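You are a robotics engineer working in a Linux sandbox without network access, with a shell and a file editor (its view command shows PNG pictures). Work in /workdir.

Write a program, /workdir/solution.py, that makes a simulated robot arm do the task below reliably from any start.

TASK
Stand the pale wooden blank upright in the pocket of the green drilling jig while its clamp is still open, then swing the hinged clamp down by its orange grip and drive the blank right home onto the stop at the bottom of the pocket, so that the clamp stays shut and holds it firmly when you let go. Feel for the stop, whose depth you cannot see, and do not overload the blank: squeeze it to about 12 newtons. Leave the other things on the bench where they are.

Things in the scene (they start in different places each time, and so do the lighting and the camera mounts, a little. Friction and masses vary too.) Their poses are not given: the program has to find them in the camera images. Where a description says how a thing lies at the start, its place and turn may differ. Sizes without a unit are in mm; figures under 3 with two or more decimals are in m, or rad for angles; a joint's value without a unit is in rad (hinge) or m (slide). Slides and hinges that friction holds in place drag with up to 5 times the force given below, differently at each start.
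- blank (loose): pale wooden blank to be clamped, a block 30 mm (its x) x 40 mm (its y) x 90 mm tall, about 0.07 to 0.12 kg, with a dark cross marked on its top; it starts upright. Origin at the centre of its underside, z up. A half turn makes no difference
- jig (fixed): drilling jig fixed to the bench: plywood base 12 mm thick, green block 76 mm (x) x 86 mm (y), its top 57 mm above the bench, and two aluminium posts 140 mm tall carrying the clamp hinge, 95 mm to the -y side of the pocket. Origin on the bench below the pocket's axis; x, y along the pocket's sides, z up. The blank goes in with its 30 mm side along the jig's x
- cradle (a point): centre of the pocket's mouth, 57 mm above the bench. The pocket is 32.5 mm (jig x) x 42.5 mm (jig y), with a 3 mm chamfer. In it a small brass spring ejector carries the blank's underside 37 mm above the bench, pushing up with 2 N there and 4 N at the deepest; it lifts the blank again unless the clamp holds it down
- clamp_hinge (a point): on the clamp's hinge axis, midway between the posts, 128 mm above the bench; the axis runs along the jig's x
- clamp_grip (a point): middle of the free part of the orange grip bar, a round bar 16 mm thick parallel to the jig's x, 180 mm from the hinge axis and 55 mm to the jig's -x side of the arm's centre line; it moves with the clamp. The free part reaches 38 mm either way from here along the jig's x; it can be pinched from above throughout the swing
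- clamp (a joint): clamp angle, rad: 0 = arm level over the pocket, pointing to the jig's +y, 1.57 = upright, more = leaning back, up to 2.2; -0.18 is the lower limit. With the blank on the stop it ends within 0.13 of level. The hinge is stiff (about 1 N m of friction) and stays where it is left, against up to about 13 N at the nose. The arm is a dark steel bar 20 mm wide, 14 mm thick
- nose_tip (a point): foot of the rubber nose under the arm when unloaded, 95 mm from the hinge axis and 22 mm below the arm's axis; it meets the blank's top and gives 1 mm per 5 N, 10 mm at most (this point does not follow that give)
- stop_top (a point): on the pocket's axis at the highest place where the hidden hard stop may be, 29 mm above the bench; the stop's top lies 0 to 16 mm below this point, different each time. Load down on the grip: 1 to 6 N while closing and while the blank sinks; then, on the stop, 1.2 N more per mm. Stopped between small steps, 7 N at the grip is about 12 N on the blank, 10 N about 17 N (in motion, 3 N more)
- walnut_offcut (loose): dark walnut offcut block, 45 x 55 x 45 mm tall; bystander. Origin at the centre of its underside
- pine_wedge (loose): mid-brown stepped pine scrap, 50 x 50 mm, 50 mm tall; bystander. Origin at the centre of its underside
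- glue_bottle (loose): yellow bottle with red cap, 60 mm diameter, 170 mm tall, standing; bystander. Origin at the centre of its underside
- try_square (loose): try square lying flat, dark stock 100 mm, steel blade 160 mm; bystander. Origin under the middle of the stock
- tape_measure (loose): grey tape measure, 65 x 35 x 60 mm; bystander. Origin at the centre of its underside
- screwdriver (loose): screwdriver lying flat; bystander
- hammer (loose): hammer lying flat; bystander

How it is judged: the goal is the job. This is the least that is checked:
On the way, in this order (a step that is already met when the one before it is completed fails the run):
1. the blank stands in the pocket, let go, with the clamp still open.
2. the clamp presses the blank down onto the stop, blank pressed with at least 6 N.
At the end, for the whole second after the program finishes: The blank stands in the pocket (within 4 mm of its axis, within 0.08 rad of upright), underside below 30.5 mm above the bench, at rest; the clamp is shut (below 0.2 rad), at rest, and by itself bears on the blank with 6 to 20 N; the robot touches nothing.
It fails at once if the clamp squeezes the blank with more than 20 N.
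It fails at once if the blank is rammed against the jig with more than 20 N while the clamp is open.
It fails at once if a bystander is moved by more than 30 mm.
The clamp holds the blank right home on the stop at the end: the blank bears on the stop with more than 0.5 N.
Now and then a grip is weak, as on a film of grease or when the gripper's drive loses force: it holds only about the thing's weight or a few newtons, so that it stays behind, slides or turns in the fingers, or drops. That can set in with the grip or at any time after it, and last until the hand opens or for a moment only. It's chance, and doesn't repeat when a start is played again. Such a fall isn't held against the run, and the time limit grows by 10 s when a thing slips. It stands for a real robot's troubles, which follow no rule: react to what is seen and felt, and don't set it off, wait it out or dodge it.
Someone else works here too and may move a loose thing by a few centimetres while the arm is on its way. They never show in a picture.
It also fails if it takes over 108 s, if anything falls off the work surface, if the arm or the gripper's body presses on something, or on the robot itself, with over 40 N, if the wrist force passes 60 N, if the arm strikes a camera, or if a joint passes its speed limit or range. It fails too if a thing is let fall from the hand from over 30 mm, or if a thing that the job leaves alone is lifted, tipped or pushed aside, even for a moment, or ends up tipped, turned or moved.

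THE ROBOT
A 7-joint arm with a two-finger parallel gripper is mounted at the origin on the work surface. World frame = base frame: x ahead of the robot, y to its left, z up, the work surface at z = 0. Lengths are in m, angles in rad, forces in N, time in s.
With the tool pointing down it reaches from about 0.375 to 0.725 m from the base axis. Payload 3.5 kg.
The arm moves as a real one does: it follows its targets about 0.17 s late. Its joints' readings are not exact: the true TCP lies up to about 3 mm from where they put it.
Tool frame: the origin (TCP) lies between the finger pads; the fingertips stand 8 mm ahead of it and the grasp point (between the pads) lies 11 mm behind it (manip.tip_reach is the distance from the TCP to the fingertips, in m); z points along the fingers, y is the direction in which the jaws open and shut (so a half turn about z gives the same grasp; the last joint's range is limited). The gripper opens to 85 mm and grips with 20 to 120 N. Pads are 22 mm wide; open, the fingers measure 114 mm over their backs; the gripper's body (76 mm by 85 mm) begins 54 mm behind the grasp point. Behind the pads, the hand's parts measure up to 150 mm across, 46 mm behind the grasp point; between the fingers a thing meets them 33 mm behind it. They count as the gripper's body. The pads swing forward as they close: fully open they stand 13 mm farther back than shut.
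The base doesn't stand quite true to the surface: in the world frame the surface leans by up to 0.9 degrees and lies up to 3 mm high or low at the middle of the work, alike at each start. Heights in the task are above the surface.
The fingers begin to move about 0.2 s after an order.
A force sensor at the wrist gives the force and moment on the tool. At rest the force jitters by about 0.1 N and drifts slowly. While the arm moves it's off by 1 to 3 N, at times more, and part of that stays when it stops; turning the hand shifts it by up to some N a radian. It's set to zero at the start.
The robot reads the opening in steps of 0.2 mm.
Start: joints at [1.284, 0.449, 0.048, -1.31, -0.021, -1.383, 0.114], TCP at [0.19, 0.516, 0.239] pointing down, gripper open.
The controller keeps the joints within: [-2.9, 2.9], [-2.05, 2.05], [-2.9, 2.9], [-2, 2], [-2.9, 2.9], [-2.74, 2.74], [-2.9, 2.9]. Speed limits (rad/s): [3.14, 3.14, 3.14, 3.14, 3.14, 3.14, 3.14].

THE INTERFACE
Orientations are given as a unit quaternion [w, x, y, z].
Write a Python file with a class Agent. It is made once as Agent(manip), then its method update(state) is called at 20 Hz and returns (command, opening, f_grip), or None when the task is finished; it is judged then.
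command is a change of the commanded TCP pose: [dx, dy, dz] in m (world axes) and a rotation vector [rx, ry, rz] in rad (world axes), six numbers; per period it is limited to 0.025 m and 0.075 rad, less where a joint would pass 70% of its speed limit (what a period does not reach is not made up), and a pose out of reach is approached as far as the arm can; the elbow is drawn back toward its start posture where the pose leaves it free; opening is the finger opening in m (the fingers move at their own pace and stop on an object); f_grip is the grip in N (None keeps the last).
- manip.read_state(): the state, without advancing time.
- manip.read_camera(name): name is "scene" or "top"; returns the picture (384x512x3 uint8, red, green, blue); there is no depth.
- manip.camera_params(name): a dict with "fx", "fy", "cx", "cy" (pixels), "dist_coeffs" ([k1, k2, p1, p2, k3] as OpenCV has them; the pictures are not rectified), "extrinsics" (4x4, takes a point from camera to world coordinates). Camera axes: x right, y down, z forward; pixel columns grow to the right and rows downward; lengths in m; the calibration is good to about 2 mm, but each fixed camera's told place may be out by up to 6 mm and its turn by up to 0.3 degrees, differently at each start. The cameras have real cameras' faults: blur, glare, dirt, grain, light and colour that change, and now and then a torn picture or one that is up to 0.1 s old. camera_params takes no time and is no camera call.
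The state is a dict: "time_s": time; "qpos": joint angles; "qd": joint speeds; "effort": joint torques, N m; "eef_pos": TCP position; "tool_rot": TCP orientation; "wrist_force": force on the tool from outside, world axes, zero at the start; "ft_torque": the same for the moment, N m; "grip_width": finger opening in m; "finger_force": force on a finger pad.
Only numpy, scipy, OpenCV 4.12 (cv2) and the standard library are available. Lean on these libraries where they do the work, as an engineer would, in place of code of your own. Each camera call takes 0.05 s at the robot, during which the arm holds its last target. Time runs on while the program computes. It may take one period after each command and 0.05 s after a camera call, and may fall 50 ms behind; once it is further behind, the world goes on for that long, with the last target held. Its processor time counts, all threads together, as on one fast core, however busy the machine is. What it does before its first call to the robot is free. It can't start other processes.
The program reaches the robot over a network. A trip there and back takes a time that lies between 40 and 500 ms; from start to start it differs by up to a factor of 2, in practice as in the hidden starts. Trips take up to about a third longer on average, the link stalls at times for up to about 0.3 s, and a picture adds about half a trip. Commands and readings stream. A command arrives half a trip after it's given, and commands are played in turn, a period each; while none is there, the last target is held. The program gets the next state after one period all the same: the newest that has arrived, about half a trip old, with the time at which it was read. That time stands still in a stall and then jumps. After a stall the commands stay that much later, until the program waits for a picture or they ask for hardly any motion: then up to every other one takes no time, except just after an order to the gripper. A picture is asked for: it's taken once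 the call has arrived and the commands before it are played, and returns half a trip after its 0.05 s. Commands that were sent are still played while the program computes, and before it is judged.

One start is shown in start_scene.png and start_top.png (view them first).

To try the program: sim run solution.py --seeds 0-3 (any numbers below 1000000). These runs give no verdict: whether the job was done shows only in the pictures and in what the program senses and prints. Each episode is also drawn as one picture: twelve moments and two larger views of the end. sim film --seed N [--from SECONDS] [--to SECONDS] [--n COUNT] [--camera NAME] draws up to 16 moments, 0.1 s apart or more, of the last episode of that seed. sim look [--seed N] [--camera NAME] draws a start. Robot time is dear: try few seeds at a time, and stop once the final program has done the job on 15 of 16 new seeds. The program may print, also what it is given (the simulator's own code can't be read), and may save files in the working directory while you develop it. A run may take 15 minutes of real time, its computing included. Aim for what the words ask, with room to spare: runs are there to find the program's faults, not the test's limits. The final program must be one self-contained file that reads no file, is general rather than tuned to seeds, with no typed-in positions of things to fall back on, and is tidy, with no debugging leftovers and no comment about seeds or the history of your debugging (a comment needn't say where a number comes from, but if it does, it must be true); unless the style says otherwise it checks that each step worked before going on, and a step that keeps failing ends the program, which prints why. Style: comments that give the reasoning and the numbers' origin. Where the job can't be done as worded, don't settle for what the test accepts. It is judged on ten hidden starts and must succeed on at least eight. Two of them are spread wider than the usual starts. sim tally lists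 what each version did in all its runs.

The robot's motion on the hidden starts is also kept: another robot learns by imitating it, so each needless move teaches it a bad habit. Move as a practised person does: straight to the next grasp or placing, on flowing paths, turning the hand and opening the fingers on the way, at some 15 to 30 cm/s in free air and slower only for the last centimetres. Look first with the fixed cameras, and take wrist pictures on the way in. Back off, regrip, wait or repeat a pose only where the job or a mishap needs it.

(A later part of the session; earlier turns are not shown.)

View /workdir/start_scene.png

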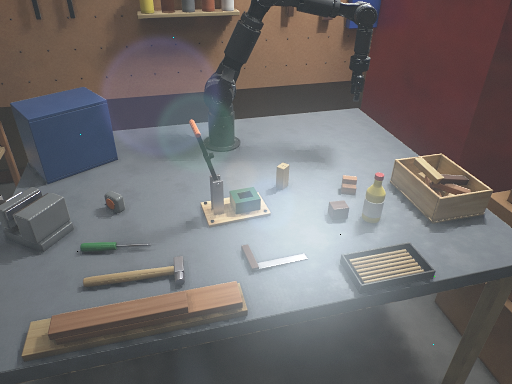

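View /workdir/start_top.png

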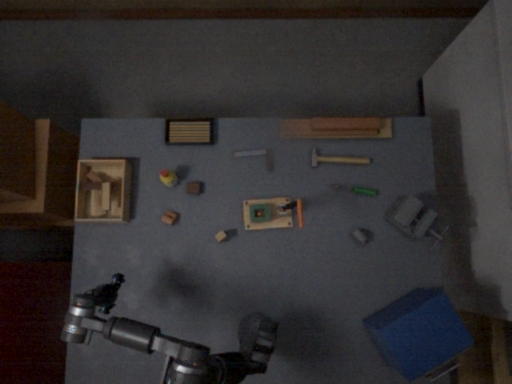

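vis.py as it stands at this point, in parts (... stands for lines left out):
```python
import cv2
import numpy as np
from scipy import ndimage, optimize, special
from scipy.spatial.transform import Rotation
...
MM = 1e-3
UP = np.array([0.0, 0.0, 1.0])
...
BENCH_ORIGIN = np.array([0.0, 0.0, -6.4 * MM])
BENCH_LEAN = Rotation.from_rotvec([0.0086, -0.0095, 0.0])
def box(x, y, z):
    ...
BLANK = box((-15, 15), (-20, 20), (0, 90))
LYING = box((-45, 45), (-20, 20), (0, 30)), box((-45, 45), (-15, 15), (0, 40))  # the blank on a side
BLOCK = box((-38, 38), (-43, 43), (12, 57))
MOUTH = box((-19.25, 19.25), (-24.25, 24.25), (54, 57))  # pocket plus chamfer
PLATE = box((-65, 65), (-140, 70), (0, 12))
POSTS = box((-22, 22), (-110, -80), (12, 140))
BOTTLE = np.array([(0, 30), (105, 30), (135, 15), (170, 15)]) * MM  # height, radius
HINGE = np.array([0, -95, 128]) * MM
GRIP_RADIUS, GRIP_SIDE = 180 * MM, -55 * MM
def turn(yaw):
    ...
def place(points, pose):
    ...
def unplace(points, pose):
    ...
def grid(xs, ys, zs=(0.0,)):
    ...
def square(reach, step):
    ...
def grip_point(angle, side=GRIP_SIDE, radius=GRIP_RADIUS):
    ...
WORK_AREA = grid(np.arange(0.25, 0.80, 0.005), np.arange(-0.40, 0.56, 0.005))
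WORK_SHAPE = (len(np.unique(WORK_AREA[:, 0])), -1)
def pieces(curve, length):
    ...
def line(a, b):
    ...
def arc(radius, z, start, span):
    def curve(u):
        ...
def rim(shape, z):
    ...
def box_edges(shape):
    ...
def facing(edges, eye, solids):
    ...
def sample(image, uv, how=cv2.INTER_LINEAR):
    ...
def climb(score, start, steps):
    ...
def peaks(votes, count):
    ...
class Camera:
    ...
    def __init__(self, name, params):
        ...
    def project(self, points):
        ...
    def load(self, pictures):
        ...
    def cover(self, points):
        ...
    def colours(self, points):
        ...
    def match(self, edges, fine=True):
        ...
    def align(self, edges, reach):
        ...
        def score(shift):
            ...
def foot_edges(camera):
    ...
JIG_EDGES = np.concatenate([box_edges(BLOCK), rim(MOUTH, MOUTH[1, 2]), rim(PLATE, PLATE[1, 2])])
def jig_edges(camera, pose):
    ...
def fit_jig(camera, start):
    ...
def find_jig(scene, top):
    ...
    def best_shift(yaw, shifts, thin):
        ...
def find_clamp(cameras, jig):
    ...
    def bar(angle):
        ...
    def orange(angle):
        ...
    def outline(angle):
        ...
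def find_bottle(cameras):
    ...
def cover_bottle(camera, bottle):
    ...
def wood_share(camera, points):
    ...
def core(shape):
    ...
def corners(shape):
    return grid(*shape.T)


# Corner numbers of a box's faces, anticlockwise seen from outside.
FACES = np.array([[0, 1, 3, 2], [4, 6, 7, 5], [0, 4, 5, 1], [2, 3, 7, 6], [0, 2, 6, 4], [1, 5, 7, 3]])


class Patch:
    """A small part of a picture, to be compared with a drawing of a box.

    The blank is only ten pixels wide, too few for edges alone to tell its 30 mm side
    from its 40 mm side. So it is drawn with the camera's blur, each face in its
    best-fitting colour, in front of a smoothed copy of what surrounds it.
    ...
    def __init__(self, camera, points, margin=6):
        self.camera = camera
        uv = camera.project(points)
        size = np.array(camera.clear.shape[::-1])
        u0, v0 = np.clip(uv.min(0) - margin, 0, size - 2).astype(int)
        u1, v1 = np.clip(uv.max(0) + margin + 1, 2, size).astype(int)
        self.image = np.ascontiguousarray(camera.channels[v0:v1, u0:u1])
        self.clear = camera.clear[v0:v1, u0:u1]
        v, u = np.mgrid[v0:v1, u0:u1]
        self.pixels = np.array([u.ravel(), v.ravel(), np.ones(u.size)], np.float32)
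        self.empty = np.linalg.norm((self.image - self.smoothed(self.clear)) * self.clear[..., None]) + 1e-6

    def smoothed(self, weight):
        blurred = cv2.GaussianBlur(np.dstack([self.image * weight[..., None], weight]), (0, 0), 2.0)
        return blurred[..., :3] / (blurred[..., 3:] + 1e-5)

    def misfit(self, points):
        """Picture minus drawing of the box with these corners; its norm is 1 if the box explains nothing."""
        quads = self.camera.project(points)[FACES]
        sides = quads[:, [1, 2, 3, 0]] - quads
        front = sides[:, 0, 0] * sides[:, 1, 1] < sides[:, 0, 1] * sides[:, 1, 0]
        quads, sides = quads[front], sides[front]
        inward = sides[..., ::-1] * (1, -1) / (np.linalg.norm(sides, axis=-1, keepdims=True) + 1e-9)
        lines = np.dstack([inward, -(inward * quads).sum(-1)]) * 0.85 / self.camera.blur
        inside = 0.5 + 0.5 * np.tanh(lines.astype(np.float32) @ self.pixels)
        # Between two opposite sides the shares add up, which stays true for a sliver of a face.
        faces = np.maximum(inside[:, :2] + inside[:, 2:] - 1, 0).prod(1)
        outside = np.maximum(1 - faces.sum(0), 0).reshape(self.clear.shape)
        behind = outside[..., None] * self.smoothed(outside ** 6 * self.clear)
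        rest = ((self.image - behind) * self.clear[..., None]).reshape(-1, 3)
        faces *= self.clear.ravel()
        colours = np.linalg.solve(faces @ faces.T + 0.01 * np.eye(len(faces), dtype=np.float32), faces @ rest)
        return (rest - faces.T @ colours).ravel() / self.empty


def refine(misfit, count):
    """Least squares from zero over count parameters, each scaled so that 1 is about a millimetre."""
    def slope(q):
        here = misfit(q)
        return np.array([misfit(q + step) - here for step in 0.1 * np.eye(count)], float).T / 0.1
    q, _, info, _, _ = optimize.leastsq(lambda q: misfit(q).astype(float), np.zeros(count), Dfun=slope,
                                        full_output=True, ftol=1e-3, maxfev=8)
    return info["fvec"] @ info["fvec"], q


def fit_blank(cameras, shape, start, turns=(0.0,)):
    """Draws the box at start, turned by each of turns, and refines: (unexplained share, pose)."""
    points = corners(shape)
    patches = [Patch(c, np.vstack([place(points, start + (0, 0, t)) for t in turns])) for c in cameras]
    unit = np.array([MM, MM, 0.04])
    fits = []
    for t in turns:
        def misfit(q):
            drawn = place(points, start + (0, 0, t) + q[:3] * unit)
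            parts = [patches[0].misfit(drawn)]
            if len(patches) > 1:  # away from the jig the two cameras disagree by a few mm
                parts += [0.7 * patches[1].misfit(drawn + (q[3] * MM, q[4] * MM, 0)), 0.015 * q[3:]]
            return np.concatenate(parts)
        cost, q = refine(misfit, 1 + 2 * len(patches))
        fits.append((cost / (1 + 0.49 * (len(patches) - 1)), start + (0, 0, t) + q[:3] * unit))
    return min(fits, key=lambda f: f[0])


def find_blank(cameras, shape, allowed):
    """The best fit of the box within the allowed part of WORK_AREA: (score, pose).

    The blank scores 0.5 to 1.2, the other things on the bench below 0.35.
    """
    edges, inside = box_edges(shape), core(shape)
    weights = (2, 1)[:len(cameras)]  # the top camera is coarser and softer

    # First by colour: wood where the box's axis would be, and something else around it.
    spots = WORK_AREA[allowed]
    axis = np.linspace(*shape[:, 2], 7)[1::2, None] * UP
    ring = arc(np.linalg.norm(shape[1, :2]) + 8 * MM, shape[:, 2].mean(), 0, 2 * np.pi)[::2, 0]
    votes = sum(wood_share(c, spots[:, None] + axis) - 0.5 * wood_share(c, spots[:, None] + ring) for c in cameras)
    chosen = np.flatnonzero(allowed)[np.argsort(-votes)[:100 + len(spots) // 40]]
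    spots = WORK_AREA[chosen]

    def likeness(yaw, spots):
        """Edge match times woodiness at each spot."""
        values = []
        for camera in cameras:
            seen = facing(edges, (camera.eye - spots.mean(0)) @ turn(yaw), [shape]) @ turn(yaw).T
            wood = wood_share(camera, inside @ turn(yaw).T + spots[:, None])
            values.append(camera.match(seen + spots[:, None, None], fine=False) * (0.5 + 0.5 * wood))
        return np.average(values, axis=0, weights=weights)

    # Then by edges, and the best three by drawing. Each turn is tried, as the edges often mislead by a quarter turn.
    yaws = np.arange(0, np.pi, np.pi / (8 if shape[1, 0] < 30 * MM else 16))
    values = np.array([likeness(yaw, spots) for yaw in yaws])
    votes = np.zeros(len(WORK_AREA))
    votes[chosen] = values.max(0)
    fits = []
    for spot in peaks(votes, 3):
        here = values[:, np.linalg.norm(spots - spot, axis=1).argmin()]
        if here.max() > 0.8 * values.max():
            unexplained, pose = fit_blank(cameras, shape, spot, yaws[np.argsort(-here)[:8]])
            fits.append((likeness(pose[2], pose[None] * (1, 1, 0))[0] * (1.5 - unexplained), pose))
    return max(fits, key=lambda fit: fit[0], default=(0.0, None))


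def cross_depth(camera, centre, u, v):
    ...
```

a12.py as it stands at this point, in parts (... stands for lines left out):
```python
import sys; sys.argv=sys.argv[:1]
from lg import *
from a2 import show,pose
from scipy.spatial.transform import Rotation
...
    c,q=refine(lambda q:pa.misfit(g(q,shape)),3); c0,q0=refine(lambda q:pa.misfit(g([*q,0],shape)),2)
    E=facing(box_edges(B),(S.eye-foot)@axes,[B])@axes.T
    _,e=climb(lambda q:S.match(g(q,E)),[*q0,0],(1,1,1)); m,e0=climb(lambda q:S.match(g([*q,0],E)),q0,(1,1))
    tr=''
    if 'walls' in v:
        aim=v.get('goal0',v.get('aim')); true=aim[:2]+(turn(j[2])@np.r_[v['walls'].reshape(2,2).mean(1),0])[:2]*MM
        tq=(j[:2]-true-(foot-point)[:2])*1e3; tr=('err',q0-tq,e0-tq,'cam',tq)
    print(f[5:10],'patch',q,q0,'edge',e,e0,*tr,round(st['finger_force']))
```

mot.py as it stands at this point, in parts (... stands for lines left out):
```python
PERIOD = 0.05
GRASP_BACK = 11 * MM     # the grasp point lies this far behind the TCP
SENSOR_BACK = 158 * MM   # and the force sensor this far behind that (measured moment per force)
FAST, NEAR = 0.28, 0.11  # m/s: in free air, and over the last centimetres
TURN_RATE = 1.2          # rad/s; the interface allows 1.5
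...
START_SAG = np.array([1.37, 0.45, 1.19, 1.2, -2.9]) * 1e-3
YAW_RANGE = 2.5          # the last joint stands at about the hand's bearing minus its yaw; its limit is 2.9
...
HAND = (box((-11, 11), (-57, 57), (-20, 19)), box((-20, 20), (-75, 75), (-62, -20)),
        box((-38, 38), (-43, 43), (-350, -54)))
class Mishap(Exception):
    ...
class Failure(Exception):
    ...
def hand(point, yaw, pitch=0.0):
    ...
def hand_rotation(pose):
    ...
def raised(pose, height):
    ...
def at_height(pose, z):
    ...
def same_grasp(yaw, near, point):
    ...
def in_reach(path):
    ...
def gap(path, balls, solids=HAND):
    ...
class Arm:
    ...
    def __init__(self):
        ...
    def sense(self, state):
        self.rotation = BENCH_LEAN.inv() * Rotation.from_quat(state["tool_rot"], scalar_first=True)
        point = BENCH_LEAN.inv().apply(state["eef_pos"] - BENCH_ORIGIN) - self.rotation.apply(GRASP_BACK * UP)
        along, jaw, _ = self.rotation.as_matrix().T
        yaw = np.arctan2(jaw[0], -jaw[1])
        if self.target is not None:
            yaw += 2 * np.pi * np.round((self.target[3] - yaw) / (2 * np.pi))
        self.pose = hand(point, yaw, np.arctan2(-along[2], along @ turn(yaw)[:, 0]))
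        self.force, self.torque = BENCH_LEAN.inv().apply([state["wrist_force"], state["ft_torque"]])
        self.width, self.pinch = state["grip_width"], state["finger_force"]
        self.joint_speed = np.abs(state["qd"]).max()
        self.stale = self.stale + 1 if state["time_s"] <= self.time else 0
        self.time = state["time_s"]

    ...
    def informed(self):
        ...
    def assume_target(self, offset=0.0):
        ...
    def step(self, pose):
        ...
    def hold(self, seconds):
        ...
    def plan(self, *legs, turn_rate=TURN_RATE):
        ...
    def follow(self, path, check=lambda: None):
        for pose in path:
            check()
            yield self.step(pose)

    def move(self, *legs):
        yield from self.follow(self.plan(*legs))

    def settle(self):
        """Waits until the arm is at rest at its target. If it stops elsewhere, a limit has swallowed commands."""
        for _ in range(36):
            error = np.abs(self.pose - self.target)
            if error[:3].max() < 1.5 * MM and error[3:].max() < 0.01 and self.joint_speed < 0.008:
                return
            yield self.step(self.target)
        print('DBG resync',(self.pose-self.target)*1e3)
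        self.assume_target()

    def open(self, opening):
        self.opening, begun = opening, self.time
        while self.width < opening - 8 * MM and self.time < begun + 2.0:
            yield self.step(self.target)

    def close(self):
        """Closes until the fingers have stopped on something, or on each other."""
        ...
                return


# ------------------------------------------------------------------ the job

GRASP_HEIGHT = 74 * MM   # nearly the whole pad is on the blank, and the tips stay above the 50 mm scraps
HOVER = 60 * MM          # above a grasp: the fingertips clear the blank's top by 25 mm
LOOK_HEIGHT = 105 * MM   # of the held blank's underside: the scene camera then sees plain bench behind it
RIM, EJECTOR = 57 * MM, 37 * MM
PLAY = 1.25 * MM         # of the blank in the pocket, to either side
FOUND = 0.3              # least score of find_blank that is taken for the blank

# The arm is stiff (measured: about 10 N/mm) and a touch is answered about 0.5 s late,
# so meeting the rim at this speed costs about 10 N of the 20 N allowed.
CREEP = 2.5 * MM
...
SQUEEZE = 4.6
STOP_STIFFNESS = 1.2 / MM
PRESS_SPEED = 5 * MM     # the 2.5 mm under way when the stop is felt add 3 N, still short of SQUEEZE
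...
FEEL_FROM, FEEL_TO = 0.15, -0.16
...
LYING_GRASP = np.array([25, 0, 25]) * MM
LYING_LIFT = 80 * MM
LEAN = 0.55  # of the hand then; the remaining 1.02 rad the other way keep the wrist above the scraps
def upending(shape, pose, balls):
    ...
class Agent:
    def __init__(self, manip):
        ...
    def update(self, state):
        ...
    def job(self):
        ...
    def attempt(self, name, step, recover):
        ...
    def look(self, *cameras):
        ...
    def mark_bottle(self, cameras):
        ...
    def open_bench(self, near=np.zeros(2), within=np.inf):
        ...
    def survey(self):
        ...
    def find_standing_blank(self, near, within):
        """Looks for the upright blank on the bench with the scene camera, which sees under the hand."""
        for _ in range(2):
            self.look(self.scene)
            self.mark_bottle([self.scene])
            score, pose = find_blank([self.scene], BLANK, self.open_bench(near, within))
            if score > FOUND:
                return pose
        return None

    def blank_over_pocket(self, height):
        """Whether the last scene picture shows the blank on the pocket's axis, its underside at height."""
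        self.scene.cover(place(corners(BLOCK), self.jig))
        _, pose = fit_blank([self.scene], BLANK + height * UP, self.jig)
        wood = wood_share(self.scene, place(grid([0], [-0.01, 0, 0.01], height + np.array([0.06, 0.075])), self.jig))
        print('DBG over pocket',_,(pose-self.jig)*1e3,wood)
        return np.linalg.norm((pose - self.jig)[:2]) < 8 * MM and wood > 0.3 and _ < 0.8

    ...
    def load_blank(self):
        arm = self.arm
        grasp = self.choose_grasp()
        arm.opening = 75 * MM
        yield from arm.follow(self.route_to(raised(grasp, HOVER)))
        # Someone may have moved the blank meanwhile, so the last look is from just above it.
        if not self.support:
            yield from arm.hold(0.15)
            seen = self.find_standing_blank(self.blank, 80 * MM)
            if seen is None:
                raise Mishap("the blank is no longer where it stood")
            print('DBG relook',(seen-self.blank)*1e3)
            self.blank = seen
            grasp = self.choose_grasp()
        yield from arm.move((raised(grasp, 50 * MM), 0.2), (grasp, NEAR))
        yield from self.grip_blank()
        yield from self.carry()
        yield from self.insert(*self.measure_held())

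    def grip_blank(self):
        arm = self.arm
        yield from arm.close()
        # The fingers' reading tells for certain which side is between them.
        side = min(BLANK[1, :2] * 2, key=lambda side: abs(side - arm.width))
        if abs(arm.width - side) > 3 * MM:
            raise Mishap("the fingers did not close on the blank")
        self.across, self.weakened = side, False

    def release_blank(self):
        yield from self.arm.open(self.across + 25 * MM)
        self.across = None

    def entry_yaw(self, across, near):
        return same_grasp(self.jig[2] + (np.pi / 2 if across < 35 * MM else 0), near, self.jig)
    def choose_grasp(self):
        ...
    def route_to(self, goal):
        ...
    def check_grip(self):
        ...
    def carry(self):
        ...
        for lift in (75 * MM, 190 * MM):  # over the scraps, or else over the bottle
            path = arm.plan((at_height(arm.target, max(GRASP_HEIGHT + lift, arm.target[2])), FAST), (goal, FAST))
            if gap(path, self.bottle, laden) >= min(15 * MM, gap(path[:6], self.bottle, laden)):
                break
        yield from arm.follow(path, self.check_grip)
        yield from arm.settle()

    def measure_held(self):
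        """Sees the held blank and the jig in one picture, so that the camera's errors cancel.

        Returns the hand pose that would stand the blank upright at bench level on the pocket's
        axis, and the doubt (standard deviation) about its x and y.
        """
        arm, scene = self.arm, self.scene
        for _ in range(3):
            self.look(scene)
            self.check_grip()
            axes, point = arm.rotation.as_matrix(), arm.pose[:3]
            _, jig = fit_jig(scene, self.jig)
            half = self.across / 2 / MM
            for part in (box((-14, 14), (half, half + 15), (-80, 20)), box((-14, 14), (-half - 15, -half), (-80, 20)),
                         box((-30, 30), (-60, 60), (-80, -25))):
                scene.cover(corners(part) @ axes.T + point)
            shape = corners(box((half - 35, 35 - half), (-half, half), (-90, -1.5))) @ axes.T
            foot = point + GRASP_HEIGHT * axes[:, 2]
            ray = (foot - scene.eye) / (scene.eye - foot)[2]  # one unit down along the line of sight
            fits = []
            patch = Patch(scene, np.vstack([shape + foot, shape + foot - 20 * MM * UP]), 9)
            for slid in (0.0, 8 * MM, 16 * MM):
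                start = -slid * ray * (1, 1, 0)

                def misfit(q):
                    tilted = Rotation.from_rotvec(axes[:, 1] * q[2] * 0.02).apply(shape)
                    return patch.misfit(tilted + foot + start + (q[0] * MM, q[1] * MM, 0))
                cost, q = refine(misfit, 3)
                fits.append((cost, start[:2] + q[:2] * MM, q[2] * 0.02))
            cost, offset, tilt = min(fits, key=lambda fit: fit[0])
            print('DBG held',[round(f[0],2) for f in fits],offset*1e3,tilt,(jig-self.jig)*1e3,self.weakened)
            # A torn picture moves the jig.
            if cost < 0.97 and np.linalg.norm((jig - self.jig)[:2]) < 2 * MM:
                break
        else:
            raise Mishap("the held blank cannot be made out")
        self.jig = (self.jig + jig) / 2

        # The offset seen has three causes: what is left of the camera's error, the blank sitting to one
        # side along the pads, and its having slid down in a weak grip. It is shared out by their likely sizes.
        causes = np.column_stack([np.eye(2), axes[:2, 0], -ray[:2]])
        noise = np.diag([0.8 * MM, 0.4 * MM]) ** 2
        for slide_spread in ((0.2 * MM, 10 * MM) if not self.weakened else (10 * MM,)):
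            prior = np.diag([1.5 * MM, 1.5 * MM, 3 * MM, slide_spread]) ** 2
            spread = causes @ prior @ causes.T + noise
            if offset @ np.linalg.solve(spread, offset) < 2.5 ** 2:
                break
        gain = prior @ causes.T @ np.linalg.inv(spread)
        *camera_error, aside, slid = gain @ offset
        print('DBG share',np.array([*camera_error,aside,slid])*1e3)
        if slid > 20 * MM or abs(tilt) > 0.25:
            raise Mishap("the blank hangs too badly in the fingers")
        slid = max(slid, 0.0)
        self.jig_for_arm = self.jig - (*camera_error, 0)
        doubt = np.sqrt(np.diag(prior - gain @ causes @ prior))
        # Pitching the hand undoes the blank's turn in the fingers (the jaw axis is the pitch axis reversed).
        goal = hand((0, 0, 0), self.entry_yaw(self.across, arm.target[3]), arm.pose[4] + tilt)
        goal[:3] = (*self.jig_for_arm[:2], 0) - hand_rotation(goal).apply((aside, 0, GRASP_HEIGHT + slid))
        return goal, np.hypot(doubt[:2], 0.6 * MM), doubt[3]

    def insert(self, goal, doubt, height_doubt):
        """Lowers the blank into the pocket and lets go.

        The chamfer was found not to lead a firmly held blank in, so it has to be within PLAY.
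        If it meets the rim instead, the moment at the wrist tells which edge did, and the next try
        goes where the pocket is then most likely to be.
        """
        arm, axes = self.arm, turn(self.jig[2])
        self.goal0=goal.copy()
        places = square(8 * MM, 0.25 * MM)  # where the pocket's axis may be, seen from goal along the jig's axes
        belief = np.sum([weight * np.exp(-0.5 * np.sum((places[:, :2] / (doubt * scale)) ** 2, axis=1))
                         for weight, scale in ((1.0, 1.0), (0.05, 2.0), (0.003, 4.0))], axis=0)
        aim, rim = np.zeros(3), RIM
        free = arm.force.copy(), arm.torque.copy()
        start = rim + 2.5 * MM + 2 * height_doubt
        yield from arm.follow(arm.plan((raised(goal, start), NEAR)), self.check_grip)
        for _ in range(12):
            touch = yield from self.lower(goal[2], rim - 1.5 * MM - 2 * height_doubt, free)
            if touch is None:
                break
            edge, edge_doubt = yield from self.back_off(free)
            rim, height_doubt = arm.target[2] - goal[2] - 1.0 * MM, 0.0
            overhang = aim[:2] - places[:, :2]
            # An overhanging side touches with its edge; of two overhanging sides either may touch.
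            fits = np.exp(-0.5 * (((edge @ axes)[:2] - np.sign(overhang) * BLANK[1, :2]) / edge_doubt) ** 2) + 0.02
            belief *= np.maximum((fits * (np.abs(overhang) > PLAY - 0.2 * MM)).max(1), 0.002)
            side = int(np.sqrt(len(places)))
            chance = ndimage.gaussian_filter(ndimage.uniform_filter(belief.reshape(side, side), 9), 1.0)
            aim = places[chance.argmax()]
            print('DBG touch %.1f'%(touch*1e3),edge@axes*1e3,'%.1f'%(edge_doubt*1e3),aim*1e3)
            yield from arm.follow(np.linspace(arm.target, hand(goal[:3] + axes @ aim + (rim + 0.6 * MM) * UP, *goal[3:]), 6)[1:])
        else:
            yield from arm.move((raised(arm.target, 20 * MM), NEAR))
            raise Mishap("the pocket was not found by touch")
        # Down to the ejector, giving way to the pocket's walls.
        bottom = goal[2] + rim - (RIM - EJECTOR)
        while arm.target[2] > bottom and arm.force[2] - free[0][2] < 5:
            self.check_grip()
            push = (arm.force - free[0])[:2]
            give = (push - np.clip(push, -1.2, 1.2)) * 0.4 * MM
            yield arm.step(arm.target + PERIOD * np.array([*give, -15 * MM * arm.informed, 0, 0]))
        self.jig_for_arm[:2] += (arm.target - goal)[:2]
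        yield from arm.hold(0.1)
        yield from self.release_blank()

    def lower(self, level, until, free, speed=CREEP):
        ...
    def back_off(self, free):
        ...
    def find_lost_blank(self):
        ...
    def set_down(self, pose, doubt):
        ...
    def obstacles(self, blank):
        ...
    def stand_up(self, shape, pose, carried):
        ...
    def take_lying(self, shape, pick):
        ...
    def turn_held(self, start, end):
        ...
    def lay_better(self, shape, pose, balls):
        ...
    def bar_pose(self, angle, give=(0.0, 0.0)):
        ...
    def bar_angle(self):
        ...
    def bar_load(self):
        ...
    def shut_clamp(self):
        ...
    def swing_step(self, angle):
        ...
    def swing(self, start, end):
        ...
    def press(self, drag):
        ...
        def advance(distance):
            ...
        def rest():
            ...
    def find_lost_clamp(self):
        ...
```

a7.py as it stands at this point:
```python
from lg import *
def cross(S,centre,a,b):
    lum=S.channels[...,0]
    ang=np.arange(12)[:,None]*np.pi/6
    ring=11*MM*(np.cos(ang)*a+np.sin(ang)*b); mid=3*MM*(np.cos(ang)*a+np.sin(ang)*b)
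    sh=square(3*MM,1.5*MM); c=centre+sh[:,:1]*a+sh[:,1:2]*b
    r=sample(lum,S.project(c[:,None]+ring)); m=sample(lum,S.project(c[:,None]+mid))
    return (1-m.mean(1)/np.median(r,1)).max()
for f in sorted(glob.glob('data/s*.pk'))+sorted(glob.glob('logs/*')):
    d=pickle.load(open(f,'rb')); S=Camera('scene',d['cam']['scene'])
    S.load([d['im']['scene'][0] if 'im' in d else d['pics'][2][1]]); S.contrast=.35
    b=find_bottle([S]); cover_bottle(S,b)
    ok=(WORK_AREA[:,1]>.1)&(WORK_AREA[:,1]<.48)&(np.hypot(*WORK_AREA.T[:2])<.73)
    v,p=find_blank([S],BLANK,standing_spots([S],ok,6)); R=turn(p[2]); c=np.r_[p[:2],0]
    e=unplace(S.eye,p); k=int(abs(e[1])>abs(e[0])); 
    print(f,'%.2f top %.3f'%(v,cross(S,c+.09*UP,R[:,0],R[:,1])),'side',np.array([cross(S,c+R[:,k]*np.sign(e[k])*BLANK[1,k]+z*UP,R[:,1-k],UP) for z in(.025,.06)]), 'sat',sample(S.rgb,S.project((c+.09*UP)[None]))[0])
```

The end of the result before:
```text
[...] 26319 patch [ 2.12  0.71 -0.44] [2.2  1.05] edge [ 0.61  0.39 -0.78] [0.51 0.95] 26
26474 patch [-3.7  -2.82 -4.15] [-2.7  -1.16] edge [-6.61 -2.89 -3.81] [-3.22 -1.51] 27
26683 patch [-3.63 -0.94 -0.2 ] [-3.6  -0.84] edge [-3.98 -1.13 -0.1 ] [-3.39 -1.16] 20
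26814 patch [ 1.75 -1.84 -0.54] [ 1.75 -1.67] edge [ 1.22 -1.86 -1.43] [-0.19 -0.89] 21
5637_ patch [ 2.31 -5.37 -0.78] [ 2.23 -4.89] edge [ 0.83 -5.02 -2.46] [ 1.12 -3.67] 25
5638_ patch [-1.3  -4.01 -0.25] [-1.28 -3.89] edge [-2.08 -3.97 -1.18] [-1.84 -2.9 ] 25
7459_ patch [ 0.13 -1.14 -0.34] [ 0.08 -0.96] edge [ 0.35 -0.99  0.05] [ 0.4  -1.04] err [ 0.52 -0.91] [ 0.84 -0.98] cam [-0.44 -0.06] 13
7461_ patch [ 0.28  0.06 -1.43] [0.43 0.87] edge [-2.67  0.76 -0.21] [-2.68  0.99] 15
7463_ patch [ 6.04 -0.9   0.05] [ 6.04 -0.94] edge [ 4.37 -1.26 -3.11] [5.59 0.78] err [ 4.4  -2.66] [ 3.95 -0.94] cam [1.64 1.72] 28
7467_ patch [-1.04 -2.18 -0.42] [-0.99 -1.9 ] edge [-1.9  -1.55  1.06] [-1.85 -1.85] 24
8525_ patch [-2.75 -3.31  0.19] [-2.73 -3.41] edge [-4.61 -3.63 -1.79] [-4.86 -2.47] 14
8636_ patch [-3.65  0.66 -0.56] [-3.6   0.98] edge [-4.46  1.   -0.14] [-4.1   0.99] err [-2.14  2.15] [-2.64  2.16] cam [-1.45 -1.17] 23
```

```bash
cd /workdir; cp vis.py vis_flat.py; python3 - <<'E'
s=open('vis.py').read()
a=s.index("        behind = outside[..., None]"); b=s.index("def refine")
s=s[:a]+'''        drawing = outside[..., None] * self.smoothed(outside ** 6 * self.clear, 2.0)
        for face in faces.reshape((-1,) + self.clear.shape):
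            drawing += face[..., None] * self.smoothed(face ** 2 * self.clear, SIG)
        return ((self.image - drawing) * self.clear[..., None]).ravel() / self.empty

import os
SIG=float(os.environ.get('SIG',3))
'''+s[b:]
s=s.replace("def smoothed(self, weight):","def smoothed(self, weight, sigma=2.0):").replace("(0, 0), 2.0)\n        return blurred","(0, 0), sigma)\n        return blurred")
open('vis.py','w').write(s)
E
sed -i "s/,'edge',e,e0//; s/,e0-tq//" a12.py; export OMP_NUM_THREADS=1 OPENBLAS_NUM_THREADS=1; SIG=2 python3 a12.py > /tmp/o2 & SIG=3.5 python3 a12.py > /tmp/o3 & SIG=2.5 python3 a11.py > /tmp/o4; wait; cat /tmp/o2 /tmp/o3; grep -v held /tmp/o4
```

```text
12865 patch [ 4.64 -1.59 -0.45] [ 5.39 -1.49] err [ 6.47 -2.17] cam [-1.08  0.68] 24
12866 patch [-2.28 -2.84 -0.29] [-2.24 -2.68] err [-0.11 -0.04] cam [-2.13 -2.64] 20
12868 patch [-0.92 -3.26 -0.07] [-0.9  -3.22] err [ 0.95 -0.26] cam [-1.85 -2.96] 24
12870 patch [-2.15  0.16  0.01] [-2.58  0.18] err [-1.48 -0.11] cam [-1.11  0.3 ] 24
16453 patch [-1.78 -3.15 -0.15] [-1.86 -2.94] 27
16454 patch [ 0.65 -0.69 -0.99] [ 0.43 -0.13] 24
20129 patch [-2.85 -3.38  0.05] [-2.85 -3.41] 23
20130 patch [-2.47  0.2  -0.44] [-2.39  0.51] 26
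20131 patch [-1.58  2.92 -0.44] [-1.56  3.19] 25
20132 patch [-1.27 -0.45 -0.02] [-0.94 -0.38] 25
24960 patch [-3.7   5.92 -0.67] [-3.62  6.36] 24
24962 patch [-1.09 -1.46 -1.27] [-1.27 -0.78] 24
24963 patch [ 1.95 -3.94 -0.24] [ 1.97 -4.07] 26
26319 patch [ 2.15  0.51 -0.07] [2.76 0.62] 26
26474 patch [ 4.18 -3.57  1.16] [ 3.85 -4.12] 27
26683 patch [-3.07 -1.4  -0.51] [-3.05 -0.97] 20
26814 patch [ 2.57 -2.07 -0.89] [ 2.55 -1.77] 21
5637_ patch [ 3.24 -5.61 -0.74] [ 3.17 -5.22] 25
5638_ patch [-0.62 -4.12 -0.52] [-0.46 -3.98] 25
7459_ patch [ 1.01 -1.73 -0.88] [ 0.87 -1.27] err [ 1.31 -1.21] cam [-0.44 -0.06] 13
7461_ patch [ 5.24 -0.84 -0.87] [ 5.36 -0.5 ] 15
7463_ patch [ 6.56 -0.42  0.13] [ 6.57 -0.46] err [ 4.93 -2.18] cam [1.64 1.72] 28
7467_ patch [-0.62 -2.22 -0.39] [-0.59 -2.  ] 24
8525_ patch [-2.21 -3.34  0.37] [-2.18 -3.46] 14
8636_ patch [-3.06  0.38 -0.13] [-3.04  0.43] err [-1.58  1.6 ] cam [-1.45 -1.17] 23
12865 patch [ 0.77 -0.84 -0.82] [ 0.93 -0.42] err [ 2.  -1.1] cam [-1.08  0.68] 24
12866 patch [-2.48 -2.96 -0.26] [-2.42 -2.8 ] err [-0.29 -0.15] cam [-2.13 -2.64] 20
12868 patch [-1.21 -3.17 -0.03] [-1.2  -3.15] err [ 0.65 -0.19] cam [-1.85 -2.96] 24
12870 patch [-2.59  0.14 -0.37] [-2.57  0.31] err [-1.47  0.02] cam [-1.11  0.3 ] 24
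16453 patch [-1.97 -3.12 -0.2 ] [-1.87 -2.94] 27
16454 patch [ 0.21 -0.26 -0.14] [ 0.46 -0.37] 24
20129 patch [-2.8  -3.19  0.11] [-2.81 -3.31] 23
20130 patch [-2.74  0.24 -0.56] [-2.77  0.61] 26
20131 patch [-1.57  3.06 -0.08] [-1.69  3.19] 25
20132 patch [-1.25 -0.73 -0.57] [-1.2  -0.42] 25
24960 patch [-3.84  6.01 -0.73] [-3.86  6.41] 24
24962 patch [-1.41 -1.28 -0.52] [-1.45 -0.92] 24
24963 patch [ 0.95 -3.95 -0.05] [ 0.95 -3.96] 26
26319 patch [ 2.19  0.39 -0.46] [2.26 0.72] 26
26474 patch [-2.3  -1.86  0.29] [-2.37 -2.11] 27
26683 patch [-3.31 -1.19 -0.42] [-3.28 -1.1 ] 20
26814 patch [ 2.25 -2.   -0.37] [ 2.24 -1.88] 21
5637_ patch [ 2.92 -5.51 -0.78] [ 2.79 -5.02] 25
5638_ patch [-0.83 -4.01 -0.1 ] [-0.9  -3.85] 25
7459_ patch [ 0.7  -1.55 -0.75] [ 0.58 -1.14] err [ 1.02 -1.09] cam [-0.44 -0.06] 13
7461_ patch [ 1.44 -0.18 -0.9 ] [1.52 0.3 ] 15
7463_ patch [ 6.36 -0.54  0.04] [ 6.44 -0.52] err [ 4.81 -2.25] cam [1.64 1.72] 28
7467_ patch [-0.92 -2.1  -0.17] [-0.9  -2.01] 24
8525_ patch [-2.22 -3.55 -0.11] [-2.23 -3.52] 14
8636_ patch [-3.06  0.43 -0.43] [-3.02  0.64] err [-1.56  1.81] cam [-1.45 -1.17] 23
12865 0.92 0.89 [-12.37  21.19] dyaw 0.00 free 0.50 fixed 0.50 [-12.37  21.19]
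12866 0.84 0.71 [16.4  -8.98] dyaw 0.00 free 0.62 fixed 0.62 [16.34 -8.95]
12868 0.86 0.82 [-0.58  0.23] dyaw 0.00 free 0.46 fixed 0.46 [-0.61  0.27]
12870 0.64 1.02 [-0.22  0.21] dyaw 0.02 free 0.40 fixed 0.40 [-0.13  0.22]
16449 0.53 0.47 [0.2  0.41] dyaw -0.03 free 0.83 fixed 0.84 [0.23 0.22]
16451 0.71 0.84 [-0.04  0.18] dyaw 0.00 free 0.52 fixed 0.52 [-0.04  0.18]
16453 0.69 0.99 [-19.07 -10.76] dyaw 0.00 free 0.36 fixed 0.36 [-19.07 -10.76]
16454 0.75 0.89 [0.01 0.12] dyaw -0.01 free 0.57 fixed 0.57 [-0.08  0.02]
20129 0.53 0.46 [0.17 0.76] dyaw -0.04 free 0.84 fixed 0.84 [0.02 0.45]
20130 1.03 1.20 [0.04 0.15] dyaw 0.00 free 0.32 fixed 0.32 [0.04 0.15]
20131 0.71 0.82 [ 0.32 -0.02] dyaw 0.00 free 0.54 fixed 0.54 [ 0.3  -0.02]
20132 0.73 0.67 [-9.09 -3.92] dyaw -1.22 free 0.57 fixed 0.61 [-1.63  1.04]
24958 0.82 0.78 [-2.67 -0.34] dyaw 0.17 free 0.69 fixed 0.70 [ 0.09 -0.55]
24960 0.83 0.63 [-25.     8.27] dyaw -0.03 free 0.68 fixed 0.68 [-25.01   8.33]
24962 0.85 0.85 [0.52 1.7 ] dyaw -0.13 free 0.60 fixed 0.60 [ 0.51 -0.14]
24963 0.97 0.83 [ -0.09 -18.04] dyaw -0.06 free 0.49 fixed 0.50 [ -0.09 -18.04]
26319 0.85 0.81 [ 0.17 -0.21] dyaw 0.01 free 0.56 fixed 0.56 [ 0.18 -0.11]
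26474 0.93 0.94 [22.02 19.32] dyaw -0.02 free 0.56 fixed 0.56 [22.   19.19]
26683 1.00 0.83 [0.01 0.16] dyaw -0.01 free 0.51 fixed 0.51 [-0.02  0.02]
26814 0.95 0.63 [ 0.7  -0.45] dyaw -0.02 free 0.65 fixed 0.65 [ 0.61 -0.45]
5637_ 1.02 0.81 [ 0.52 -0.01] dyaw -0.01 free 0.38 fixed 0.38 [ 0.51 -0.01]
5638_ 0.76 0.84 [-0.1   0.16] dyaw -0.01 free 0.60 fixed 0.60 [ 0.03 -0.02]
7459_ 1.02 0.81 [0.46 0.02] dyaw -0.01 free 0.37 fixed 0.37 [0.45 0.02]
7461_ 0.92 0.94 [-12.74  21.47] dyaw 0.00 free 0.44 fixed 0.44 [-12.74  21.47]
7463_ 0.75 0.88 [ 0.16 -0.17] dyaw 0.00 free 0.57 fixed 0.57 [ 0.1  -0.08]
7467_ 0.86 0.82 [-0.66  0.28] dyaw 0.00 free 0.45 fixed 0.45 [-0.68  0.32]
8525_ 0.69 0.98 [-19.02 -10.74] dyaw 0.01 free 0.36 fixed 0.36 [-19.03 -10.74]
8636_ 0.64 1.02 [-0.39  0.29] dyaw 0.02 free 0.39 fixed 0.39 [-0.32  0.3 ]
```

```bash
cd /workdir; python3 - <<'E'
def rep(a,b,n=1):
    global s
    assert s.count(a)==n,(a,s.count(a))
    s=s.replace(a,b)
def cut(a,b,new):
    global s
    i=s.index(a); j=s.index(b,i); s=s[:i]+new+s[j:]
s=open('vis.py').read()
rep("import os\nSIG=float(os.environ.get('SIG',3))\n","\n")
rep("self.clear, SIG)","self.clear, 4.0)")
rep("sigma=2.0","sigma"); rep("self.smoothed(self.clear)","self.smoothed(self.clear, 2.0)")
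rep('''So it is drawn with the camera's blur, each face in its
    best-fitting colour, in front of a smoothed copy of what surrounds it.''','''So it is drawn with the camera's blur; each face and the
    surroundings are filled with a smoothed copy of what the picture has there, which
    lets the hand's shadow fall across them.''')
cut("def fit_blank","def find_blank",'''def fit_blank(cameras, shape, spot, yaws, known_yaw=None):
    """Draws the box at spot with each of yaws and refines: (unexplained share, pose).

    A known_yaw is kept unless another fits clearly better: one picture with the hand's
    shadow in it can put the turn out by 0.2 rad, and the pads lock on a blank that askew.
    """
    points = corners(shape)
    starts = [(np.array([spot[0], spot[1], yaw]), True) for yaw in yaws]
    if known_yaw is not None:
        starts.append((np.array([spot[0], spot[1], known_yaw]), False))
    patches = [Patch(c, np.vstack([place(points, start) for start, _ in starts])) for c in cameras]
    fits = []
    for start, turns in starts:
        unit = np.array([MM, MM, 0.04 * turns])

        def misfit(q):
            drawn = place(points, start + q[:3] * unit)
            parts = [patches[0].misfit(drawn)]
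            if len(patches) > 1:  # away from the jig the two cameras disagree by a few mm
                parts += [0.7 * patches[1].misfit(drawn + (q[3] * MM, q[4] * MM, 0)), 0.015 * q[3:]]
            return np.concatenate(parts)
        cost, q = refine(misfit, 1 + 2 * len(patches))
        fits.append((cost / (1 + 0.7 ** 2 * (len(patches) - 1)) - 0.08 * (not turns), start + q[:3] * unit))
    return min(fits, key=lambda fit: fit[0])


''')
rep("def find_blank(cameras, shape, allowed):","def find_blank(cameras, shape, allowed, known_yaw=None):")
rep("yaws[np.argsort(-here)[:8]])","yaws[np.argsort(-here)[:8]], known_yaw)")
open('vis.py','w').write(s)

s=open('mot.py').read()
rep("self.open_bench(near, within))\n","self.open_bench(near, within), near[2])\n")
rep("fit_blank([self.scene], BLANK + height * UP, self.jig)","fit_blank([self.scene], BLANK + height * UP, self.jig, [self.jig[2]])")
rep("LOOK_HEIGHT = 105","LOOK_HEIGHT = 112")
cut("    def settle(self)","    def open(",'''    def settle(self):
        """Waits until the arm is at rest at its target. If it stops elsewhere, a limit has swallowed commands."""
        yield from self.hold(0.65)  # the arm swings up to 2 mm past its target before then
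        for _ in range(30):
            error = np.abs(self.pose - self.target)
            if error[:3].max() < 0.7 * MM and error[3:].max() < 0.01:
                return
            yield self.step(self.target)
        print('DBG resync',(self.pose-self.target)*1e3)
        self.assume_target()

''')
rep('''        self.joint_speed = np.abs(state["qd"]).max()\n''','')
cut("        # The fingers' reading tells","    def release_blank",'''        # The fingers' reading tells which side is between them; a blank held askew reads wider.
        side = 30 * MM if arm.width < 38 * MM else 40 * MM
        if not side - 2 * MM < arm.width < side + 4 * MM:
            raise Mishap("the fingers did not close squarely on the blank")
        self.across, self.weakened = side, False

''')
cut("    def measure_held","    def insert(",'''    def see_held(self):
        """Fits the held blank in the last scene picture.

        Returns (unexplained share, offset, tilt, twist): how far its underside seems to lie from where a
        true grasp would have it, taken at the height it should have, and its turn about the jaw axis and its own.
        """
        arm, scene = self.arm, self.scene
        axes = arm.rotation.as_matrix()
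        half = self.across / 2 / MM
        for part in (box((-14, 14), (half, half + 15), (-80, 20)), box((-14, 14), (-half - 15, -half), (-80, 20)),
                     box((-30, 30), (-60, 60), (-80, -25))):  # the fingers, and the knuckles above them
            scene.cover(corners(part) @ axes.T + arm.pose[:3])
        # The blank's rounded lower edge looks about 1.5 mm short (found by feeling for the pocket's walls).
        shape = corners(box((half - 35, 35 - half), (-half, half), (-90, -1.5)))
        foot = arm.pose[:3] + GRASP_HEIGHT * axes[:, 2]
        patch = Patch(scene, np.vstack([shape @ axes.T + foot - drop * UP for drop in (0, 20 * MM)]), 9)
        # Askew between the 22 mm pads the blank holds them further apart; the picture tells which way.
        askew = (arm.width - self.across) / (22 * MM)
        twists = (askew, -askew) if askew > 0.03 else (0.0,)
        fits = []
        for twist, slid, tilts in itertools.product(twists, (0, 8 * MM, 16 * MM), (False, True)):
            start = foot - slid * self.sight_line(foot)
            unit = np.array([MM, MM, 0.02 * tilts])

            def misfit(q):
                x, y, tilt = q * unit
                turned = axes @ Rotation.from_euler("YZ", (tilt, twist)).as_matrix()
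                return patch.misfit(shape @ turned.T + start + (x, y, 0))
            cost, q = refine(misfit, 3)
            # A sound grip keeps the blank as it stood, so a tilt has to earn its place.
            fits.append((cost + 0.02 * tilts, (start - foot + q * unit)[:2], q[2] * unit[2], twist))
        return min(fits, key=lambda fit: fit[0])

    def sight_line(self, point):
        """The level step away from the scene camera that looks the same as a unit rise of point."""
        return (point - self.scene.eye) / (self.scene.eye - point)[2] * (1, 1, 0)

    def aim_held(self):
        """Sees the held blank and the jig in one picture, so that the camera's errors cancel.

        Returns the hand pose that would put the blank upright on the pocket's axis at bench level,
        and the doubt (standard deviation) about its place and about its height.
        """
        arm = self.arm
        for _ in range(3):
            self.look(self.scene)
            self.check_grip()
            _, jig = fit_jig(self.scene, self.jig)
            unexplained, offset, tilt, twist = self.see_held()
            print('DBG held %.2f'%unexplained,offset*1e3,'%.3f %.3f'%(tilt,twist),(jig-self.jig)*1e3,self.weakened,arm.width)
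            if unexplained < 0.97 and np.linalg.norm((jig - self.jig)[:2]) < 2 * MM:  # a torn picture moves the jig
                break
        else:
            raise Mishap("the held blank cannot be made out")
        self.jig = (self.jig + jig) / 2

        # The offset has three causes: what is left of the camera's error, the blank sitting to one side
        # along the pads, and its having slid down in a weak grip. It is shared out by their likely sizes;
        # a slide is allowed for if the grip was felt to weaken or the offset is too large without it.
        along_pads = arm.rotation.as_matrix()[:2, 0]
        causes = np.column_stack([np.eye(2), along_pads, -self.sight_line(arm.pose[:3] - GRASP_HEIGHT * UP)[:2]])
        noise = np.diag([0.9 * MM, 0.4 * MM]) ** 2
        for slide in (10 * MM,) if self.weakened else (0.2 * MM, 10 * MM):
            prior = np.diag([1.7 * MM, 1.5 * MM, 3 * MM, slide]) ** 2
            spread = causes @ prior @ causes.T + noise
            if offset[0] < 0 or offset @ np.linalg.solve(spread, offset) < 2.5 ** 2:  # slides only seem nearer
                break
        gain = prior @ causes.T @ np.linalg.inv(spread)
        *camera_error, aside, slid = gain @ offset
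        doubt = np.sqrt(np.diag(prior - gain @ causes @ prior))
        print('DBG share',np.array([*camera_error,aside,slid])*1e3)
        if slid > 22 * MM or abs(tilt) > 0.25:
            raise Mishap("the blank hangs too badly in the fingers")
        self.jig_for_arm = self.jig - (*camera_error, 0)
        # The hand turns to undo tilt and twist; its y and z axes point against those of pitch and yaw.
        goal = hand((0, 0, 0), self.entry_yaw(self.across, arm.target[3]) + twist, arm.pose[4] + tilt)
        goal[:3] = (*self.jig_for_arm[:2], 0) - hand_rotation(goal).apply((aside, 0, GRASP_HEIGHT + slid))
        return goal, np.hypot(doubt[:2], 0.6 * MM), doubt[3]

''')
rep("self.measure_held()","self.aim_held()")
open('mot.py','w').write(s)
s=open('vis.py').read(); s="import itertools\n\n"+s; open('vis.py','w').write(s)
E
OMP_NUM_THREADS=1 OPENBLAS_NUM_THREADS=1 python3 st.py vis 'data/s*.pk' 'logs/2[46]*' | cut -c1-170
```

```text
s0.pk 0 [0. 0. 0.] 0.0 [0, 5] [0. 0. 0.] [ 0.01  0.34 -0.03] [0.49 0.44 0.25 0.31] [2.08 0.41] 
s0.pk 1 [ 0.08 -0.35 -0.  ] 0.0 [0, 5] [ 0.35  0.1  -0.01] [ 0.34  0.45 -0.03] [0.46 0.44 0.25 0.3 ] [2.13 0.39] 
s0.pk 1 [-0.01 -0.06 -0.  ] 0.0 [0, 0] [-0.51  0.29  0.01] [-0.67  0.68 -0.01] [0.44 0.37 0.26 0.29] [2.65 0.34] 
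s1.pk 0 [0. 0. 0.] 0.0 [0, 0] [0. 0. 0.] [-0.09  0.02  0.01] [0.98 0.96 0.24 0.29] [1.2  0.36] 
s1.pk 1 [-0.08 -0.08 -0.  ] -0.0 [7, 7] [-0.53  0.06  0.01] [-0.63  0.08  0.03] [0.75 0.78 0.26 0.29] [1.06 0.34] 
s1.pk 1 [-0.08  0.14  0.  ] 0.0 [0, 0] [ 0.02 -0.01  0.01] [-0.07  0.01  0.02] [0.85 0.8  0.27 0.29] [1.08 0.34] 
s10.p 0 [0. 0. 0.] 0.0 [0, 0] [0. 0. 0.] [-0.13  0.03  0.01] [0.69 0.75 0.03 0.43] [2.01 0.39] 
s10.p 1 [ 0.   -0.12  0.  ] 0.0 [5, 7] [-0.18 -0.11  0.03] [-0.42 -0.07  0.05] [0.57 0.61 0.06 0.45] [1.82 0.26] 
s10.p 1 [ 0.13 -0.21  0.  ] 0.0 [0, 0] [ 0.43 -0.11 -0.01] [ 0.16 -0.18  0.01] [0.62 0.63 0.04 0.41] [2.14 0.4 ] 
s11.p 0 [0. 0. 0.] 0.0 [0, 0] [0. 0. 0.] [-0.04  0.01  0.  ] [0.62 0.95 0.23 0.32] [2.08 0.34] 
s11.p 1 [-0.35  0.08  0.  ] 0.0 [5, 5] [-0.63  0.26 -0.  ] [-0.69  0.26 -0.  ] [0.57 0.85 0.23 0.32] [1.54 0.22] 
s11.p 1 [ 0.17 -0.09  0.  ] -0.0 [5, 5] [-0.05  0.2   0.01] [-0.12  0.19  0.01] [0.58 0.88 0.22 0.32] [1.99 0.35] 
s2.pk 0 [0. 0. 0.] 0.0 [0, 5] [0. 0. 0.] [-0.15  0.11 -0.  ] [0.8  0.83 0.12 0.39] [1.3  0.35] 
s2.pk 1 [ 0.29 -0.02  0.  ] 0.0 [5, 7] [ 0.47 -0.5   0.  ] [ 0.37 -0.43 -0.  ] [0.71 0.76 0.11 0.38] [1.24 0.38] 
s2.pk 1 [ 0.01 -0.03 -0.  ] 0.0 [0, 0] [ 0.01 -0.01 -0.  ] [-0.19  0.06  0.  ] [0.78 0.78 0.2  0.42] [1.34 0.69] 
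s3.pk 0 [0. 0. 0.] 0.0 [0, 0] [0. 0. 0.] [-0.05 -0.04  0.01] [0.86 1.03 0.25 0.36] [1.18 0.39] 
s3.pk 1 [ 0.47 -0.24  0.  ] -0.0 [0, 0] [-0.01  0.05 -0.02] [-0.13  0.1  -0.01] [0.79 0.93 0.25 0.36] [1.32 0.32] 
s3.pk 1 [-0.23  0.03 -0.  ] 0.0 [5, 0] [0.03 0.03 0.  ] [ 0.01 -0.02  0.01] [0.79 0.9  0.27 0.37] [1.2  0.35] 
s4.pk 0 [0. 0. 0.] 0.0 [0, 0] [0. 0. 0.] [-0.07  0.03  0.  ] [0.99 1.16 0.3  0.42] [1.38 0.45] 
s4.pk 1 [0.27 0.32 0.  ] 0.0 [5, 7] [-0.52  0.57  0.01] [-0.64  0.59  0.01] [0.88 1.04 0.31 0.39] [1.34 0.78] 
s4.pk 1 [0.2  0.01 0.01] 0.0 [0, 0] [-0.04 -0.04  0.  ] [-0.23  0.03  0.01] [0.93 1.06 0.33 0.43] [1.33 0.43] 
s5.pk 0 [0. 0. 0.] 0.0 [0, 5] [0. 0. 0.] [ 0.01  0.12 -0.  ] [0.7  0.78 0.33 0.45] [1.41 0.4 ] 
s5.pk 1 [ 0.1   0.22 -0.  ] 0.0 [0, 5] [ 0.04  0.28 -0.01] [-0.07  0.45 -0.01] [0.7  0.8  0.32 0.42] [0.92 0.31] 
s5.pk 1 [0.37 0.02 0.  ] 0.0 [0, 5] [ 0.81 -0.4   0.01] [ 0.95  0.21 -0.03] [0.66 0.73 0.35 0.47] [1.26 0.37] 
s6.pk 0 [0. 0. 0.] 0.0 [0, 0] [0. 0. 0.] [-0.1  0.1 -0. ] [0.67 0.74 0.31 0.35] [1.14 0.36] 
s6.pk 1 [-0.27 -0.12 -0.  ] 0.0 [5, 0] [-0.73  0.26  0.01] [-0.84  0.33  0.01] [0.59 0.69 0.27 0.35] [1.05 0.34] 
s6.pk 1 [ 0.49 -0.23 -0.  ] -0.0 [0, 0] [-0.31  0.21  0.  ] [-0.49  0.35  0.  ] [0.71 0.8  0.36 0.41] [1.17 0.35] 
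s7.pk 0 [0. 0. 0.] 0.0 [0, 5] [0. 0. 0.] [-0.04  0.03  0.01] [0.81 0.84 0.15 0.63] [1.22 0.39] 
s7.pk 1 [ 0.8  -0.37 -0.  ] -0.0 [0, 5] [-0.56 -0.12  0.  ] [-0.73 -0.01  0.01] [0.69 0.72 0.29 0.57] [1.28 0.33] 
s7.pk 1 [ 0.04 -0.08 -0.  ] 0.0 [0, 5] [ 0.13 -0.05  0.  ] [0.08 0.01 0.01] [0.75 0.75 0.18 0.58] [1.18 0.39] 
s8.pk 0 [0. 0. 0.] 0.0 [0, 0] [0. 0. 0.] [-0.05 -0.12  0.01] [0.87 0.88 0.3  0.34] [1.22 0.4 ] 
s8.pk 1 [ 0.18 -0.32 -0.  ] -0.01 [0, 0] [-0.65 -0.03  0.03] [-0.54 -0.21  0.04] [0.6  0.84 0.27 0.31] [1.18 0.38] 
s8.pk 1 [ 0.18  0.18 -0.  ] -0.01 [5, 5] [-0.12 -0.16  0.01] [ 0.15 -0.57  0.02] [0.59 0.71 0.27 0.35] [1.43 0.41] 
s9.pk 0 [0. 0. 0.] 0.0 [0, 0] [0. 0. 0.] [-0.2   0.11 -0.01] [0.66 0.93 0.29 0.69] [3.58 0.39] 
s9.pk 1 [-0.09 -0.15 -0.  ] 0.0 [5, 0] [-0.31 -0.11  0.02] [-0.48 -0.03  0.01] [0.59 0.83 0.3  0.58] [3.37 0.35] 
s9.pk 1 [-0.2   0.09 -0.  ] 0.0 [5, 0] [-0.46  0.3   0.01] [-0.51  0.29  0.01] [0.62 0.85 0.3  0.3 ] [2.96 0.33] 
24958 0 [0. 0. 0.] 0.0 [0, 5] [0. 0. 0.] [ 0.1   0.05 -0.03] [0.78 0.81 0.23 0.56] [1.01 0.32] 
24958 1 [-0.2   0.48 -0.  ] 0.0 [5, 5] [-0.12  0.33  0.03] [-0.12  0.47  0.02] [0.71 0.77 0.26 0.51] [1.01 0.27] 
24958 1 [-0.7  -0.04  0.  ] 0.0 [0, 5] [-0.93  0.23  0.  ] [-0.78  0.36 -0.02] [0.75 0.76 0.29 0.55] [1.14 0.58] 
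24960 0 [0. 0. 0.] 0.0 [0, 5] [0. 0. 0.] [-0.11  0.07 -0.  ] [0.79 0.82 0.11 0.33] [1.45 0.86] 
24960 1 [-0.03 -0.39  0.01] -0.0 [0, 7] [-0.2  -0.22  0.02] [-0.36 -0.14  0.02] [0.74 0.79 0.23 0.33] [1.41 0.41] 
24960 1 [-0.06  0.03 -0.  ] 0.0 [0, 5] [ 0.13 -0.12  0.01] [-0.06 -0.05  0.01] [0.77 0.78 0.19 0.31] [1.36 0.41] 
24962 0 [0. 0. 0.] 0.0 [0, 5] [0. 0. 0.] [-0.25 -0.56  0.04] [0.8  0.83 0.26 0.36] [1.28 0.39] 
24962 1 [0.47 0.07 0.  ] 0.0 [0, 5] [ 0.09 -0.25  0.03] [-0.2  -0.9   0.08] [0.7  0.72 0.25 0.31] [1.28 0.38] 
24962 1 [ 0.37  0.14 -0.  ] 0.0 [5, 10] [ 0.64  0.88 -0.09] [ 0.83  1.53 -0.14] [0.78 0.78 0.24 0.33] [1.31 0.36] 
24963 0 [0. 0. 0.] 0.0 [0, 5] [0. 0. 0.] [ 0.03  0.03 -0.03] [0.91 0.98 0.3  0.39] [1.3  0.41] 
24963 1 [-0.13  0.17  0.  ] 0.0 [0, 0] [-0.41  0.24 -0.03] [-0.38  0.27 -0.06] [0.81 0.87 0.31 0.37] [1.29 0.37] 
24963 1 [-0.06  0.21 -0.  ] 0.01 [0, 5] [-0.31  0.15 -0.01] [-0.15  0.12 -0.05] [0.92 0.99 0.31 0.37] [1.33 0.39] 
26319 0 [0. 0. 0.] 0.0 [0, 5] [0. 0. 0.] [ 0.02 -0.07  0.01] [0.81 0.82 0.06 0.23] [1.42 0.44] 
26319 1 [ 0.22 -0.13 -0.  ] 0.0 [7, 0] [ 0.03 -0.07  0.01] [ 0.06 -0.1   0.02] [0.69 0.75 0.2  0.27] [1.23 0.31] 
26319 1 [ 0.14 -0.01 -0.  ] 0.0 [0, 0] [ 0.04  0.11 -0.  ] [0.07 0.03 0.01] [0.79 0.77 0.09 0.19] [1.33 0.39] 
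26474 0 [0. 0. 0.] 0.0 [0, 5] [0. 0. 0.] [-0.22  0.16 -0.  ] [0.89 1.1  0.22 0.34] [1.37 0.44] 
26474 1 [ 0.22 -0.32  0.01] -0.0 [0, 0] [ 0.04  0.22 -0.02] [-0.11  0.32 -0.02] [0.81 1.   0.22 0.35] [1.06 0.42] 
26474 1 [-0.45 -0.06  0.  ] 0.0 [5, 0] [ 0.29  0.07 -0.  ] [ 0.14  0.17 -0.01] [0.79 0.93 0.21 0.35] [1.37 0.47] 
26683 0 [0. 0. 0.] 0.0 [0, 0] [0. 0. 0.] [-0.04  0.09 -0.01] [0.95 1.06 0.18 0.48] [1.16 0.33] 
26683 1 [ 0.12  0.17 -0.  ] -0.0 [5, 7] [ 0.29  0.18 -0.02] [ 0.16  0.16 -0.01] [0.72 0.95 0.25 0.43] [1.83 0.31] 
26683 1 [-0.06 -0.03  0.  ] 0.0 [0, 5] [ 0.38 -0.08 -0.02] [ 0.28 -0.05 -0.01] [0.96 0.96 0.22 0.5 ] [1.11 0.34] 
26814 0 [0. 0. 0.] 0.0 [0, 5] [0. 0. 0.] [-0.07  0.03  0.  ] [0.91 0.98 0.27 0.32] [1.46 0.34] 
26814 1 [-0.21 -0.02 -0.  ] 0.0 [0, 7] [-0.55  0.16 -0.  ] [-0.63  0.19 -0.01] [0.76 0.83 0.26 0.31] [1.11 0.39] 
26814 1 [ 0.09  0.17 -0.  ] 0.0 [0, 5] [-0.14  0.18  0.01] [-0.23  0.21  0.01] [0.87 0.93 0.28 0.35] [1.26 0.37]
```

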